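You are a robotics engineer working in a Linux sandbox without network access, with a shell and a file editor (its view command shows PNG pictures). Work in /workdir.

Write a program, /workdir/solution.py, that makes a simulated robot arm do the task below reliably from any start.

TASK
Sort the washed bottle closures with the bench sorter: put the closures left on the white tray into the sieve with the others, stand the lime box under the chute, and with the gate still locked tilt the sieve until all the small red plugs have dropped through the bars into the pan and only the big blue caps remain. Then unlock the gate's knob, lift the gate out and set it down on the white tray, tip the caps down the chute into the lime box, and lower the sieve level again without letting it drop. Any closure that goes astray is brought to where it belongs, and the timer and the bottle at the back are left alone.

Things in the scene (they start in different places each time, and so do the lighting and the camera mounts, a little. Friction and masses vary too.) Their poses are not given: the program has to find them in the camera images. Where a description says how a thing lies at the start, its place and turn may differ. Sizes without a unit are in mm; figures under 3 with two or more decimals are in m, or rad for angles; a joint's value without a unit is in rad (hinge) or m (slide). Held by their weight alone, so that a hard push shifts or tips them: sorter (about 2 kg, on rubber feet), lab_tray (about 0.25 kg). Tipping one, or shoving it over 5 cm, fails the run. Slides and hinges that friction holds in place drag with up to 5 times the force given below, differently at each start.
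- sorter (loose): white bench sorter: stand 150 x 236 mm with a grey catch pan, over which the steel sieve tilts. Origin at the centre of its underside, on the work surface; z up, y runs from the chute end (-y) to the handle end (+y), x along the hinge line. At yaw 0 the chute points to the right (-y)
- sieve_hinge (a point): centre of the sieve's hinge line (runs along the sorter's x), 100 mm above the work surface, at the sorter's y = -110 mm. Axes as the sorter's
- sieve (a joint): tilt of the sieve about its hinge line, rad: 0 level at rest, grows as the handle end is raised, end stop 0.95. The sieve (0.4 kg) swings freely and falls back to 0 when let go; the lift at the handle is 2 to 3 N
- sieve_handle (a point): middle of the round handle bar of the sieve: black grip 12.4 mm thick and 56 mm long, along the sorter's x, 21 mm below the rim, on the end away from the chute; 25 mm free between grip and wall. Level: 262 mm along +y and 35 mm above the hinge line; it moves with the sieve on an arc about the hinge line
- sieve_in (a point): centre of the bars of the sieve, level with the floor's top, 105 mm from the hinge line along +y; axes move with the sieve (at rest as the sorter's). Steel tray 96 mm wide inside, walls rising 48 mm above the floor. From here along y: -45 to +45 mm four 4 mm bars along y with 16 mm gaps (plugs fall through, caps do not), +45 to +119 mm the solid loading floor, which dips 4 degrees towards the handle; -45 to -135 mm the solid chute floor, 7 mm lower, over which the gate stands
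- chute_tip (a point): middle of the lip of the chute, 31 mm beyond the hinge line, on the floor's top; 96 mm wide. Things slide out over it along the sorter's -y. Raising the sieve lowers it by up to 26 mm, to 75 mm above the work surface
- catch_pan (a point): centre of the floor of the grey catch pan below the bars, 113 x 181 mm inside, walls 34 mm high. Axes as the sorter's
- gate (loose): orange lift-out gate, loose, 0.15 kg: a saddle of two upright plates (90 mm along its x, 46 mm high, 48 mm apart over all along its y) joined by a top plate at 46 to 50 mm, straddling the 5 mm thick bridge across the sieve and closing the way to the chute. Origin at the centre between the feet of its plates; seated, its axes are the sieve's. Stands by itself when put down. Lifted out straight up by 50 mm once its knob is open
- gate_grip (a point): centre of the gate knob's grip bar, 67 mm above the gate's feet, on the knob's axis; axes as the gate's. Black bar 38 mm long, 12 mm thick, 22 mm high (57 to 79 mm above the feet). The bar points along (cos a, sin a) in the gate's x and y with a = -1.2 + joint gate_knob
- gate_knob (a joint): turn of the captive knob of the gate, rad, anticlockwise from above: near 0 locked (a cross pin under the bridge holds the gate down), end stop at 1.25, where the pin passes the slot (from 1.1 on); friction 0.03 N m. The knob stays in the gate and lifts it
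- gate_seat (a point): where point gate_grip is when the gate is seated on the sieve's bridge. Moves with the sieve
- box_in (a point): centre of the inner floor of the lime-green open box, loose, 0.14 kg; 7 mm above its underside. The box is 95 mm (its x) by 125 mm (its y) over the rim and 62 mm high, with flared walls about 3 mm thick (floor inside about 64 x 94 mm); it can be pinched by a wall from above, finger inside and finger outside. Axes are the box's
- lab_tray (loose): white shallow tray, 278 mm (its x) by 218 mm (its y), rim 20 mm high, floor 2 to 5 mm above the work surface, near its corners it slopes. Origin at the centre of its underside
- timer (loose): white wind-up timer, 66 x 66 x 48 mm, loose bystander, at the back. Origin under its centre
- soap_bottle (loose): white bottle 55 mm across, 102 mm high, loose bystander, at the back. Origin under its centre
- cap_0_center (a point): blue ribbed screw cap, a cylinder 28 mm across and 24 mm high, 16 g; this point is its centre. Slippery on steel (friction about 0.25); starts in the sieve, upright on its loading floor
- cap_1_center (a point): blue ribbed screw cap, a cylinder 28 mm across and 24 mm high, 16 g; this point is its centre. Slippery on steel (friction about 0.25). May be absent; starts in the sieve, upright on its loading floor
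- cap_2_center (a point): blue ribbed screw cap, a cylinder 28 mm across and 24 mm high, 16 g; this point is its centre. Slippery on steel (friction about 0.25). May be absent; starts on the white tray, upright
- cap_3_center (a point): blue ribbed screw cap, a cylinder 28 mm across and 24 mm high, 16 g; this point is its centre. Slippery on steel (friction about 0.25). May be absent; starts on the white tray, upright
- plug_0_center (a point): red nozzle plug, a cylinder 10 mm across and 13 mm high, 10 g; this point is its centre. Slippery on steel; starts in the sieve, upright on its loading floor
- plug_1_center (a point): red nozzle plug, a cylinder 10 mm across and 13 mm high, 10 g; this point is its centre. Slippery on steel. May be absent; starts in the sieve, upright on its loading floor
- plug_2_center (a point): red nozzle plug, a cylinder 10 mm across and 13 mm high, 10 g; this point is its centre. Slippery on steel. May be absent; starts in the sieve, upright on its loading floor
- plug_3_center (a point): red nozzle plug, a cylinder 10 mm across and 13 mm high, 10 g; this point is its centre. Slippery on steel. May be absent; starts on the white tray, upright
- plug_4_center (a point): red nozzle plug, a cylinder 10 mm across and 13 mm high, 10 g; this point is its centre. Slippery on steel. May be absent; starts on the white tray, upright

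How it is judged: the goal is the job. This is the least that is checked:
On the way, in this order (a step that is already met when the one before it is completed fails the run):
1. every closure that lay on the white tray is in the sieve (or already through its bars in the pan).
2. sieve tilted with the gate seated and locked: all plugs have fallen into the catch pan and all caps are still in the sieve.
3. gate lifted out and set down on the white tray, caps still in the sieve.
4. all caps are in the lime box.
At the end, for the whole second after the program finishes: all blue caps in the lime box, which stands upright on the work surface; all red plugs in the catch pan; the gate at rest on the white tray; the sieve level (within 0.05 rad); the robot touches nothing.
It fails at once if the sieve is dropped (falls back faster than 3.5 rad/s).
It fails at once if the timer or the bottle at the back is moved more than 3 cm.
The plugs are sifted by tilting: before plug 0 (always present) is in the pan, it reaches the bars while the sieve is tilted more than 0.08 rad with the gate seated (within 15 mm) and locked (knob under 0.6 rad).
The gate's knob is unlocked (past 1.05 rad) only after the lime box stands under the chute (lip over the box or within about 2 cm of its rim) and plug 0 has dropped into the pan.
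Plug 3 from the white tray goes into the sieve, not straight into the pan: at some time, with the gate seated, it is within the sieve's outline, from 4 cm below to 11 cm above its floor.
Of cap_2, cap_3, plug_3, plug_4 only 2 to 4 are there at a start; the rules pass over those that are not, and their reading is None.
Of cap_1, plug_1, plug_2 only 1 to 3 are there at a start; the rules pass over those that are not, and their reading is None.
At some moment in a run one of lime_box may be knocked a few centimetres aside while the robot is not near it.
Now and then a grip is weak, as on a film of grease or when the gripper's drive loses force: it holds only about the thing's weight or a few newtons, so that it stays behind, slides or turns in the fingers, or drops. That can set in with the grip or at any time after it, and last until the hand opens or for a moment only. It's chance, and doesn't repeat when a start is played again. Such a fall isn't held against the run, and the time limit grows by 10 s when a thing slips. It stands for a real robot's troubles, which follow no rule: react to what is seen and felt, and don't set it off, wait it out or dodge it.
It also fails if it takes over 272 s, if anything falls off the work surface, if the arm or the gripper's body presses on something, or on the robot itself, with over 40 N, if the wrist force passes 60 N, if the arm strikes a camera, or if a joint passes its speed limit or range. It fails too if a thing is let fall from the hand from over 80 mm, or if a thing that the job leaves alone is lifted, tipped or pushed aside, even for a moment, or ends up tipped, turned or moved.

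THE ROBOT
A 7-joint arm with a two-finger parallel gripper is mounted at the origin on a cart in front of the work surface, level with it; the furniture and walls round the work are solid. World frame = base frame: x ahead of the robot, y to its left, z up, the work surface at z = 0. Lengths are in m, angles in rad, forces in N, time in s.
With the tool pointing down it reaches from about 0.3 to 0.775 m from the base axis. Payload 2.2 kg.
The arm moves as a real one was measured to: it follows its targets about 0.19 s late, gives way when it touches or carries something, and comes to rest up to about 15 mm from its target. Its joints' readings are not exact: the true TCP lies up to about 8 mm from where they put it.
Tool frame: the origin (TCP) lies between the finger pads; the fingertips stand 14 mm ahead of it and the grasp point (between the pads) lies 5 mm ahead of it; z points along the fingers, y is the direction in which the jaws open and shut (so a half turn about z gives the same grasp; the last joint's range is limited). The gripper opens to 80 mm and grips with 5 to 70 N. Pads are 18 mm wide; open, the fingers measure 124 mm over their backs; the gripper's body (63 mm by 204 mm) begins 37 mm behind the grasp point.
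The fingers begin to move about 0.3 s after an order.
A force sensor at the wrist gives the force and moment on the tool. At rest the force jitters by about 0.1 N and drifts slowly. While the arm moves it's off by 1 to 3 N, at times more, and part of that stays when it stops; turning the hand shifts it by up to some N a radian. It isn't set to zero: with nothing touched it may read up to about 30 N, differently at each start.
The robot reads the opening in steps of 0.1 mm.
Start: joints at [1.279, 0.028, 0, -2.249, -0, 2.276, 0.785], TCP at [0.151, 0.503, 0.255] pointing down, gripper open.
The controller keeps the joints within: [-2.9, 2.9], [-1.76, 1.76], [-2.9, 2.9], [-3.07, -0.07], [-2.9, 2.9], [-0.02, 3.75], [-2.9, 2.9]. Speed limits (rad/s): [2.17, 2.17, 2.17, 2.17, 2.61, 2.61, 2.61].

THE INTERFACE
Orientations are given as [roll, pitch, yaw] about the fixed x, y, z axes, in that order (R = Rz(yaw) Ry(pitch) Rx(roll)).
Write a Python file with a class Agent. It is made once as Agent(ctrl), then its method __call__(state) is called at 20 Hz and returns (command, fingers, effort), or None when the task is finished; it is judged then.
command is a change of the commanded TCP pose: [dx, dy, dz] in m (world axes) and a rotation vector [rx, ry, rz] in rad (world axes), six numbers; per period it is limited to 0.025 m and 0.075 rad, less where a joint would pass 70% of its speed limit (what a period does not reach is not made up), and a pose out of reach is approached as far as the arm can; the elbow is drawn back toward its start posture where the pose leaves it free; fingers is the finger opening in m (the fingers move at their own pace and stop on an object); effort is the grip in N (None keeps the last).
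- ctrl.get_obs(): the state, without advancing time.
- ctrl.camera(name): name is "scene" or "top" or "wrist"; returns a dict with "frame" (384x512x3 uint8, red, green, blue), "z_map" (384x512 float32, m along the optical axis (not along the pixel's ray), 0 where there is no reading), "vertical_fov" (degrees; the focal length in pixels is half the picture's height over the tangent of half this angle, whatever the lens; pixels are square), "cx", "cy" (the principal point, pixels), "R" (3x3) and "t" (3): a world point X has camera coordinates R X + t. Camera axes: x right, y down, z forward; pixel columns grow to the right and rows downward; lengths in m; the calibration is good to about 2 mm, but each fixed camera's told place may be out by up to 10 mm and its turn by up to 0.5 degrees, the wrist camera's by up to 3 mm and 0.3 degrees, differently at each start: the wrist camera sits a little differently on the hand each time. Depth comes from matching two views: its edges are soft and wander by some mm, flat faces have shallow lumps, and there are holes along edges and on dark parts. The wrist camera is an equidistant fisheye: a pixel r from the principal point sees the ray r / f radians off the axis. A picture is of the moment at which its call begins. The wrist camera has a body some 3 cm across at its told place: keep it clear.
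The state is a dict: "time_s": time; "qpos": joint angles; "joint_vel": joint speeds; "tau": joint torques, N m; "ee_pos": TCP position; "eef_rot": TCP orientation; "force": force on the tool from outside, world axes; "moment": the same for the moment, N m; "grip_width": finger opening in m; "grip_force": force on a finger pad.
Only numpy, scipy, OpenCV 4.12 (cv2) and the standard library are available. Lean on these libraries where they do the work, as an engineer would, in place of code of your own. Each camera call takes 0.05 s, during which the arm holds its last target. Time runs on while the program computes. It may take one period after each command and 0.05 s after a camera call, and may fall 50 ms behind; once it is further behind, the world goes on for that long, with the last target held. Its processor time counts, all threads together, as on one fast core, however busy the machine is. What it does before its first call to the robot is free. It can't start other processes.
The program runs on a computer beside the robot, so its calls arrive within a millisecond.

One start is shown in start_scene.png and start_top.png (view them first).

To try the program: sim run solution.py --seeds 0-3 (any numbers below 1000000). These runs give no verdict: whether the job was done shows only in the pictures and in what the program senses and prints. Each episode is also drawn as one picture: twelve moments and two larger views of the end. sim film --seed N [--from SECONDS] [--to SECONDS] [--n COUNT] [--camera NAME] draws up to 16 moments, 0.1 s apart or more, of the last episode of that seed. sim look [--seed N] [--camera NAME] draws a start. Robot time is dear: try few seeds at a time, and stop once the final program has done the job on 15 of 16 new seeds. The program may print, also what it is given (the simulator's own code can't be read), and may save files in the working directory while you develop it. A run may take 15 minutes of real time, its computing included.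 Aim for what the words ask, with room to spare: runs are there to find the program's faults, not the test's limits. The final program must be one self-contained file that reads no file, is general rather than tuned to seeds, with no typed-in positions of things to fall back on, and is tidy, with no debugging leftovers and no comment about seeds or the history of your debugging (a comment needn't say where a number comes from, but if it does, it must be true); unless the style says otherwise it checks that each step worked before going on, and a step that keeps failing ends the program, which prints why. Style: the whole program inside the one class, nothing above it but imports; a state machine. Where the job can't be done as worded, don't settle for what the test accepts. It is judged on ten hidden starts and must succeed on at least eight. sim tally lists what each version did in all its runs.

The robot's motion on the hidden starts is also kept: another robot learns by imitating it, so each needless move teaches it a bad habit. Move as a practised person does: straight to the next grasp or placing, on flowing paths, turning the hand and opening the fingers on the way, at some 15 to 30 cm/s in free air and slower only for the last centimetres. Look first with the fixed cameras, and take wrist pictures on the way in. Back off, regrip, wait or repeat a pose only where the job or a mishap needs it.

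View /workdir/start_scene.png

View /workdir/start_top.png

```bash
cd /workdir; ls -la; sim --help; sim run --help; sim look --help; sim film --help; nproc; python3 -c "import numpy,scipy,cv2;print(numpy.__version__,scipy.__version__,cv2.__version__)"; python3 -c "import matplotlib"
```

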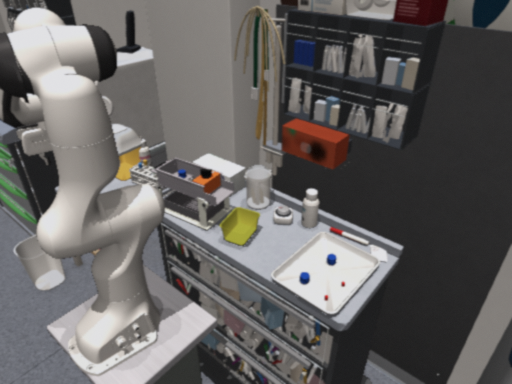

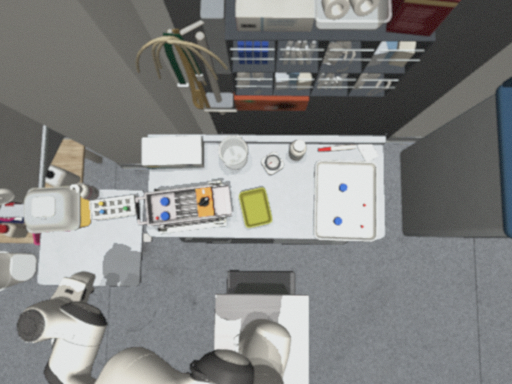

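```text
total 580
drwxr-xr-x  3 agent agent   4096 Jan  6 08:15 .
drwxr-xr-x 23 root  root    4096 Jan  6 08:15 ..
drwxr-xr-x  2 agent agent   4096 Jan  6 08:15 pics
-rw-r--r--  1 agent agent 274294 Jan  1  1970 start_scene.png
-rw-r--r--  1 agent agent 307044 Jan  1  1970 start_top.png
usage: sim [-h] {run,look,film,tally} ...

positional arguments:
  {run,look,film,tally}

options:
  -h, --help            show this help message and exit
usage: sim run [-h] [--seeds SEEDS] [--film] program

positional arguments:
  program

options:
  -h, --help     show this help message and exit
  --seeds SEEDS
  --film
usage: sim look [-h] [--seed SEED] [--camera CAMERA]

options:
  -h, --help       show this help message and exit
  --seed SEED
  --camera CAMERA
usage: sim film [-h] [--seed SEED] [--from START] [--to STOP] [--n N]
                [--camera CAMERA]

options:
  -h, --help       show this help message and exit
  --seed SEED
  --from START
  --to STOP
  --n N
  --camera CAMERA
4
2.3.5 1.16.1 4.12.0
Traceback (most recent call last):
  File "<string>", line 1, in <module>
    import matplotlib
ModuleNotFoundError: No module named 'matplotlib'
```

```bash
cd /workdir; mkdir -p dev data; cat > dev/cap.py <<'E'
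import numpy as np, pickle, time, os
class Agent:
    def __init__(s, ctrl):
        s.c=ctrl
    def __call__(s, st):
        d={n:s.c.camera(n) for n in ("scene","top","wrist")}
        d['st']=st
        k=len([f for f in os.listdir('/workdir/data') if f.startswith('start')])
        pickle.dump(d,open(f'/workdir/data/start{k}.pkl','wb'))
        print(k,st)
        for n in ("scene","top","wrist"):
            c=d[n]; print(n,c['vertical_fov'],c['cx'],c['cy'],-c['R'].T@c['t'],c['R'])
        return None
E
sim run dev/cap.py --seeds 0-7; ls data pics; sim tally
```

```text
seed 0: ran (1.45 s)
  peaks (forces smoothed over 0.04 s; joint_speed as a share of its limit): {'wrist_N': 0.05, 'joint_speed': 0.0}
  printed:
    3 {'time_s': 0.0, 'qpos': array([ 1.27887725e+00,  2.68002754e-02,  1.04702404e-04, -2.24810377e+00,
           -3.40989180e-07,  2.27645924e+00,  7.85405921e-01]), 'joint_vel': array([-6.74579840e-04,  6.21548895e-04, -5.71841488e-04,  5.98209463e-05,
            3.97425344e-04,  9.93800842e-04, -1.10506255e-04]), 'tau': array([-3.81785804e-02, -2.88768825e+01,  4.24254291e-02,  2.07132574e+01,
            4.72008312e-01,  2.22106303e+00,  1.51341381e-02]), 'ee_pos': array([0.15113664, 0.50313563, 0.25550957]), 'eef_rot': array([-3.14159009e+00, -1.55520297e-03,  1.27897321e+00]), 'force': array([  5.93495794,  11.53417365, -19.32785342]), 'moment': array([ 0.29141996, -0.37396001, -0.13660343]), 'grip_force': 0.0, 'grip_width': 0.080475}
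    scene 52.54424004233031 256.78720275798327 189.44803046178959 [-0.29826014 -0.70017973  0.80724299] [[ 0.64610914 -0.76261031 -0.03112071]
     [-0.42886911 -0.3290197  -0.8413188 ]
     [ 0.63135906  0.55693048 -0.53964264]]
    top 49.727754659852714 255.01581140110923 188.18699001452987 [0.37761925 0.03704223 1.43292634] [[-1.87099969e-04 -9.99998797e-01  1.53990663e-03]
     [-9.93593697e-01  1.18744399e-05 -1.13011348e-01]
     [ 1.13011194e-01 -1.55118594e-03 -9.93592504e-01]]
    wrist 65.70646984690485 254.2187175345438 191.92557059554318 [0.1699966  0.58524576 0.33387996] [[ 9.57725748e-01 -2.87681926e-01 -7.07541901e-04]
     [-2.65700314e-01 -8.85484040e-01  3.81210385e-01]
     [-1.10293855e-01 -3.64907007e-01 -9.24488043e-01]]
seed 1: ran (1.45 s)
  peaks (forces smoothed over 0.04 s; joint_speed as a share of its limit): {'wrist_N': 0.05, 'joint_speed': 0.0}
  printed:
    0 {'time_s': 0.0, 'qpos': array([ 1.27888085e+00,  2.68035769e-02,  9.96784119e-05, -2.24810735e+00,
            6.76669869e-07,  2.27646877e+00,  7.85398800e-01]), 'joint_vel': array([-5.72015563e-04,  8.82025436e-04,  7.66308710e-04,  6.66586180e-04,
            4.85467211e-04,  4.61412171e-04,  9.04358584e-05]), 'tau': array([-3.23185818e-02, -2.88332785e+01,  6.33874401e-02,  2.07651630e+01,
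            5.10850162e-01,  2.23781000e+00,  1.44514175e-02]), 'ee_pos': array([0.15113736, 0.50313572, 0.25550712]), 'eef_rot': array([-3.14158946e+00, -1.55784436e-03,  1.27897825e+00]), 'force': array([  1.75276734, -10.90518352,  -4.98150173]), 'moment': array([-0.12247468,  0.02200728, -0.11632439]), 'grip_force': 0.0, 'grip_width': 0.080475}
    scene 52.54424004233031 256.78720275798327 189.44803046178959 [-0.28035857 -0.68062651  0.80608129] [[ 0.65539905 -0.75527039 -0.0043271 ]
     [-0.40640706 -0.34782622 -0.84489657]
     [ 0.63662029  0.55550297 -0.5349122 ]]
    top 49.727754659852714 255.01581140110923 188.18699001452987 [0.37244838 0.02786158 1.42526661] [[-0.01909999 -0.99981506  0.00224556]
     [-0.99585945  0.01882468 -0.08893584]
     [ 0.08887712 -0.00393494 -0.99603483]]
    wrist 65.70646984690485 254.2187175345438 191.92557059554318 [0.16999566 0.58524628 0.3338808 ] [[ 9.57725748e-01 -2.87681926e-01 -7.07541901e-04]
     [-2.65700314e-01 -8.85484040e-01  3.81210385e-01]
     [-1.10293855e-01 -3.64907007e-01 -9.24488043e-01]]
seed 2: ran (1.45 s)
  peaks (forces smoothed over 0.04 s; joint_speed as a share of its limit): {'wrist_N': 0.05, 'joint_speed': 0.0}
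  printed:
    1 {'time_s': 0.0, 'qpos': array([ 1.27888570e+00,  2.68037002e-02,  1.01995387e-04, -2.24810410e+00,
           -3.24275241e-06,  2.27647166e+00,  7.85401201e-01]), 'joint_vel': array([ 0.00046402,  0.00116187,  0.00042936, -0.00045151,  0.00039888,
            0.00010353, -0.00012637]), 'tau': array([-3.89652125e-02, -2.88733020e+01, -1.78211897e-03,  2.07127817e+01,
            4.83954081e-01,  2.22402236e+00, -3.20304335e-02]), 'ee_pos': array([0.15113465, 0.50313847, 0.25550872]), 'eef_rot': array([-3.14159239e+00, -1.56386117e-03,  1.27898556e+00]), 'force': array([ -0.44260439,  -4.2301094 , -16.56250882]), 'moment': array([ 0.12527401,  0.24262125, -0.06731074]), 'grip_force': 0.0, 'grip_width': 0.080475}
    scene 52.54424004233031 256.78720275798327 189.44803046178959 [-0.30420688 -0.69725679  0.81186929] [[ 6.57980171e-01 -7.53035200e-01  2.87941756e-04]
     [-4.07431427e-01 -3.56323206e-01 -8.40852785e-01]
     [ 6.33294345e-01  5.53147142e-01 -5.41263809e-01]]
    top 49.727754659852714 255.01581140110923 188.18699001452987 [0.36222687 0.01842409 1.45860458] [[-0.02992063 -0.99952651 -0.00717705]
     [-0.99330075  0.03053453 -0.11145071]
     [ 0.11161709  0.0037943  -0.99374405]]
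    wrist 65.70646984690485 254.2187175345438 191.92557059554318 [0.16999379 0.5852454  0.33388184] [[ 9.57725748e-01 -2.87681926e-01 -7.07541901e-04]
     [-2.65700314e-01 -8.85484040e-01  3.81210385e-01]
     [-1.10293855e-01 -3.64907007e-01 -9.24488043e-01]]
seed 3: ran (1.45 s)
  peaks (forces smoothed over 0.04 s; joint_speed as a share of its limit): {'wrist_N': 0.05, 'joint_speed': 0.0}
  printed:
    2 {'time_s': 0.0, 'qpos': array([ 1.27888220e+00,  2.68030520e-02,  9.83972423e-05, -2.24810451e+00,
            5.52523869e-06,  2.27646687e+00,  7.85402337e-01]), 'joint_vel': array([ 9.79121614e-05,  1.30029453e-03, -1.29382283e-04, -2.88204823e-04,
            5.90780712e-05, -4.97735272e-04, -2.17838049e-04]), 'tau': array([ 5.30416780e-03, -2.88546816e+01,  2.09830256e-02,  2.06729603e+01,
            4.82820457e-01,  2.24933119e+00,  2.35517494e-02]), 'ee_pos': array([0.15113708, 0.5031366 , 0.25550846]), 'eef_rot': array([-3.14158580e+00, -1.55931156e-03,  1.27897165e+00]), 'force': array([ 5.41662441, -0.07097845,  0.40974823]), 'moment': array([-0.00146103, -0.07594128, -0.04761604]), 'grip_force': 0.0, 'grip_width': 0.080475}
    scene 52.54424004233031 256.78720275798327 189.44803046178959 [-0.29335236 -0.68467728  0.81642286] [[ 0.67986512 -0.73292832  0.02448467]
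     [-0.3804763  -0.3810795  -0.84262459]
     [ 0.62691403  0.56355523 -0.53794451]]
    top 49.727754659852714 255.01581140110923 188.18699001452987 [0.37701174 0.01824699 1.45267765] [[-1.23111605e-02 -9.99922964e-01 -1.58187155e-03]
     [-9.95276353e-01  1.24062754e-02 -9.62863744e-02]
     [ 9.62985820e-02  3.89002338e-04 -9.95352416e-01]]
    wrist 65.70646984690485 254.2187175345438 191.92557059554318 [0.16999583 0.58524585 0.33388053] [[ 9.57725748e-01 -2.87681926e-01 -7.07541901e-04]
     [-2.65700314e-01 -8.85484040e-01  3.81210385e-01]
     [-1.10293855e-01 -3.64907007e-01 -9.24488043e-01]]
seed 4: ran (1.45 s)
  peaks (forces smoothed over 0.04 s; joint_speed as a share of its limit): {'wrist_N': 0.05, 'joint_speed': 0.0}
  printed:
    5 {'time_s': 0.0, 'qpos': array([ 1.27888170e+00,  2.68037286e-02,  1.00978106e-04, -2.24810162e+00,
            1.42814762e-06,  2.27646663e+00,  7.85394519e-01]), 'joint_vel': array([-0.00017599,  0.00060056, -0.00031297,  0.00022524,  0.00032808,
           -0.00021148, -0.00021966]), 'tau': array([-2.33171759e-02, -2.89085909e+01,  5.04872535e-03,  2.07207782e+01,
            4.62984477e-01,  2.28142608e+00, -4.25934861e-02]), 'ee_pos': array([0.15113672, 0.50313778, 0.25550934]), 'eef_rot': array([-3.14158886e+00, -1.56127810e-03,  1.27898420e+00]), 'force': array([-13.42496303,  -1.07808147,  -4.08657548]), 'moment': array([ 0.02529624,  0.41388579, -0.13367479]), 'grip_force': 0.0, 'grip_width': 0.080475}
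    scene 52.54424004233031 256.78720275798327 189.44803046178959 [-0.28729163 -0.67508005  0.83131518] [[ 0.65432289 -0.75621045  0.00270265]
     [-0.4220465  -0.36814319 -0.82846083]
     [ 0.6274857   0.54094024 -0.56004049]]
    top 49.727754659852714 255.01581140110923 188.18699001452987 [0.37545873 0.02548756 1.42011609] [[-0.03542007 -0.99936269  0.00443168]
     [-0.99273105  0.03467395 -0.11525098]
     [ 0.11502387 -0.00848166 -0.99332652]]
    wrist 65.70646984690485 254.2187175345438 191.92557059554318 [0.16999584 0.58524669 0.3338808 ] [[ 9.57725748e-01 -2.87681926e-01 -7.07541901e-04]
     [-2.65700314e-01 -8.85484040e-01  3.81210385e-01]
     [-1.10293855e-01 -3.64907007e-01 -9.24488043e-01]]
seed 5: ran (1.45 s)
  peaks (forces smoothed over 0.04 s; joint_speed as a share of its limit): {'wrist_N': 0.05, 'joint_speed': 0.0}
  printed:
    6 {'time_s': 0.0, 'qpos': array([ 1.27888247e+00,  2.67999087e-02,  1.00041381e-04, -2.24811000e+00,
            2.11249786e-06,  2.27646210e+00,  7.85393428e-01]), 'joint_vel': array([-3.17215623e-04,  2.90300647e-04,  2.22315609e-04,  4.88872307e-05,
            3.68238423e-04, -9.55582350e-04, -6.26308717e-04]), 'tau': array([-5.13007542e-03, -2.89191816e+01,  4.50124410e-02,  2.06528897e+01,
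            4.55116040e-01,  2.21319339e+00,  3.29282530e-02]), 'ee_pos': array([0.15113561, 0.50313403, 0.2555073 ]), 'eef_rot': array([-3.14158837e+00, -1.55218904e-03,  1.27898468e+00]), 'force': array([  2.69230268, -13.58574456,  -2.63729878]), 'moment': array([-0.79109205, -0.26395094,  0.57481385]), 'grip_force': 0.0, 'grip_width': 0.080475}
    scene 52.54424004233031 256.78720275798327 189.44803046178959 [-0.2894486  -0.66999143  0.80684581] [[ 0.64446373 -0.76455303 -0.01118796]
     [-0.40730982 -0.33087659 -0.85124579]
     [ 0.64712071  0.553154   -0.52464791]]
    top 49.727754659852714 255.01581140110923 188.18699001452987 [0.35113451 0.02494734 1.45129955] [[-0.0224824  -0.99974589  0.00163994]
     [-0.9923139   0.02211555 -0.12175394]
     [ 0.12168673 -0.00436465 -0.99255896]]
    wrist 65.70646984690485 254.2187175345438 191.92557059554318 [0.16999439 0.58524508 0.3338813 ] [[ 9.57725748e-01 -2.87681926e-01 -7.07541901e-04]
     [-2.65700314e-01 -8.85484040e-01  3.81210385e-01]
     [-1.10293855e-01 -3.64907007e-01 -9.24488043e-01]]
seed 6: ran (1.45 s)
  peaks (forces smoothed over 0.04 s; joint_speed as a share of its limit): {'wrist_N': 0.05, 'joint_speed': 0.0}
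  printed:
    4 {'time_s': 0.0, 'qpos': array([ 1.27887692e+00,  2.67993170e-02,  9.99112609e-05, -2.24810606e+00,
           -4.43997084e-06,  2.27647104e+00,  7.85399661e-01]), 'joint_vel': array([ 7.30399392e-05,  5.45656532e-04, -2.14788809e-04,  2.77116486e-04,
            2.01832154e-04, -2.54326448e-04, -1.53234644e-04]), 'tau': array([ 1.36610948e-02, -2.88355381e+01,  4.42862996e-02,  2.07210795e+01,
            4.35848564e-01,  2.24637317e+00, -1.59920138e-02]), 'ee_pos': array([0.15114008, 0.50313627, 0.25551012]), 'eef_rot': array([ 3.14159195e+00, -1.56566769e-03,  1.27897702e+00]), 'force': array([-6.07333689, 15.30873826,  1.71465576]), 'moment': array([0.41381596, 0.14776823, 0.14749925]), 'grip_force': 0.0, 'grip_width': 0.080475}
    scene 52.54424004233031 256.78720275798327 189.44803046178959 [-0.27959237 -0.66893836  0.83202379] [[ 0.6490141  -0.76060028 -0.01636794]
     [-0.4215881  -0.34166202 -0.83995865]
     [ 0.63328048  0.55204554 -0.5424035 ]]
    top 49.727754659852714 255.01581140110923 188.18699001452987 [0.35714582 0.00722219 1.45505896] [[ 2.53638887e-02 -9.99678283e-01 -6.31932202e-05]
     [-9.93801665e-01 -2.52079426e-02 -1.08271929e-01]
     [ 1.08235504e-01  2.80899870e-03 -9.94121313e-01]]
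    wrist 65.70646984690485 254.2187175345438 191.92557059554318 [0.16999581 0.58524628 0.33388069] [[ 9.57725748e-01 -2.87681926e-01 -7.07541901e-04]
     [-2.65700314e-01 -8.85484040e-01  3.81210385e-01]
     [-1.10293855e-01 -3.64907007e-01 -9.24488043e-01]]
seed 7: ran (1.45 s)
  peaks (forces smoothed over 0.04 s; joint_speed as a share of its limit): {'wrist_N': 0.05, 'joint_speed': 0.0}
  printed:
    7 {'time_s': 0.0, 'qpos': array([ 1.27887824e+00,  2.68038515e-02,  9.91436796e-05, -2.24811139e+00,
            1.45718849e-06,  2.27646327e+00,  7.85399472e-01]), 'joint_vel': array([ 5.85523758e-05,  9.73593519e-04,  5.84610932e-04, -3.42145901e-04,
            3.17537340e-04,  2.03418375e-04, -4.82307915e-04]), 'tau': array([ 5.12924100e-02, -2.89035373e+01, -2.82338073e-02,  2.07614304e+01,
            4.59778468e-01,  2.17418433e+00,  1.83389366e-02]), 'ee_pos': array([0.15113808, 0.50313266, 0.25550473]), 'eef_rot': array([-3.14158888e+00, -1.54802944e-03,  1.27897394e+00]), 'force': array([  3.2093942 , -10.75912058,   1.20650081]), 'moment': array([-0.23897577, -0.06098121,  0.04041761]), 'grip_force': 0.0, 'grip_width': 0.080475}
    scene 52.54424004233031 256.78720275798327 189.44803046178959 [-0.31326094 -0.69020878  0.8016805 ] [[ 0.63288905 -0.77408747 -0.01549354]
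     [-0.4101899  -0.31826236 -0.85466562]
     [ 0.65665493  0.5472638  -0.51894762]]
    top 49.727754659852714 255.01581140110923 188.18699001452987 [0.37276272 0.03467321 1.42302345] [[-0.01399326 -0.99956855  0.02582447]
     [-0.9949694   0.01135737 -0.09953348]
     [ 0.09919723 -0.02708736 -0.99469904]]
    wrist 65.70646984690485 254.2187175345438 191.92557059554318 [0.16999539 0.58524756 0.33388141] [[ 9.57725748e-01 -2.87681926e-01 -7.07541901e-04]
     [-2.65700314e-01 -8.85484040e-01  3.81210385e-01]
     [-1.10293855e-01 -3.64907007e-01 -9.24488043e-01]]
8 run
data:
start0.pkl
start1.pkl
start2.pkl
start3.pkl
start4.pkl
start5.pkl
start6.pkl
start7.pkl

pics:
version 1, dev/cap.py: 8 runs, on seeds 0-7; peak wrist force 0 N, highest fall 0 mm, largest shift of a thing to be left alone 0 mm
The program as it stands hasn't run.
```

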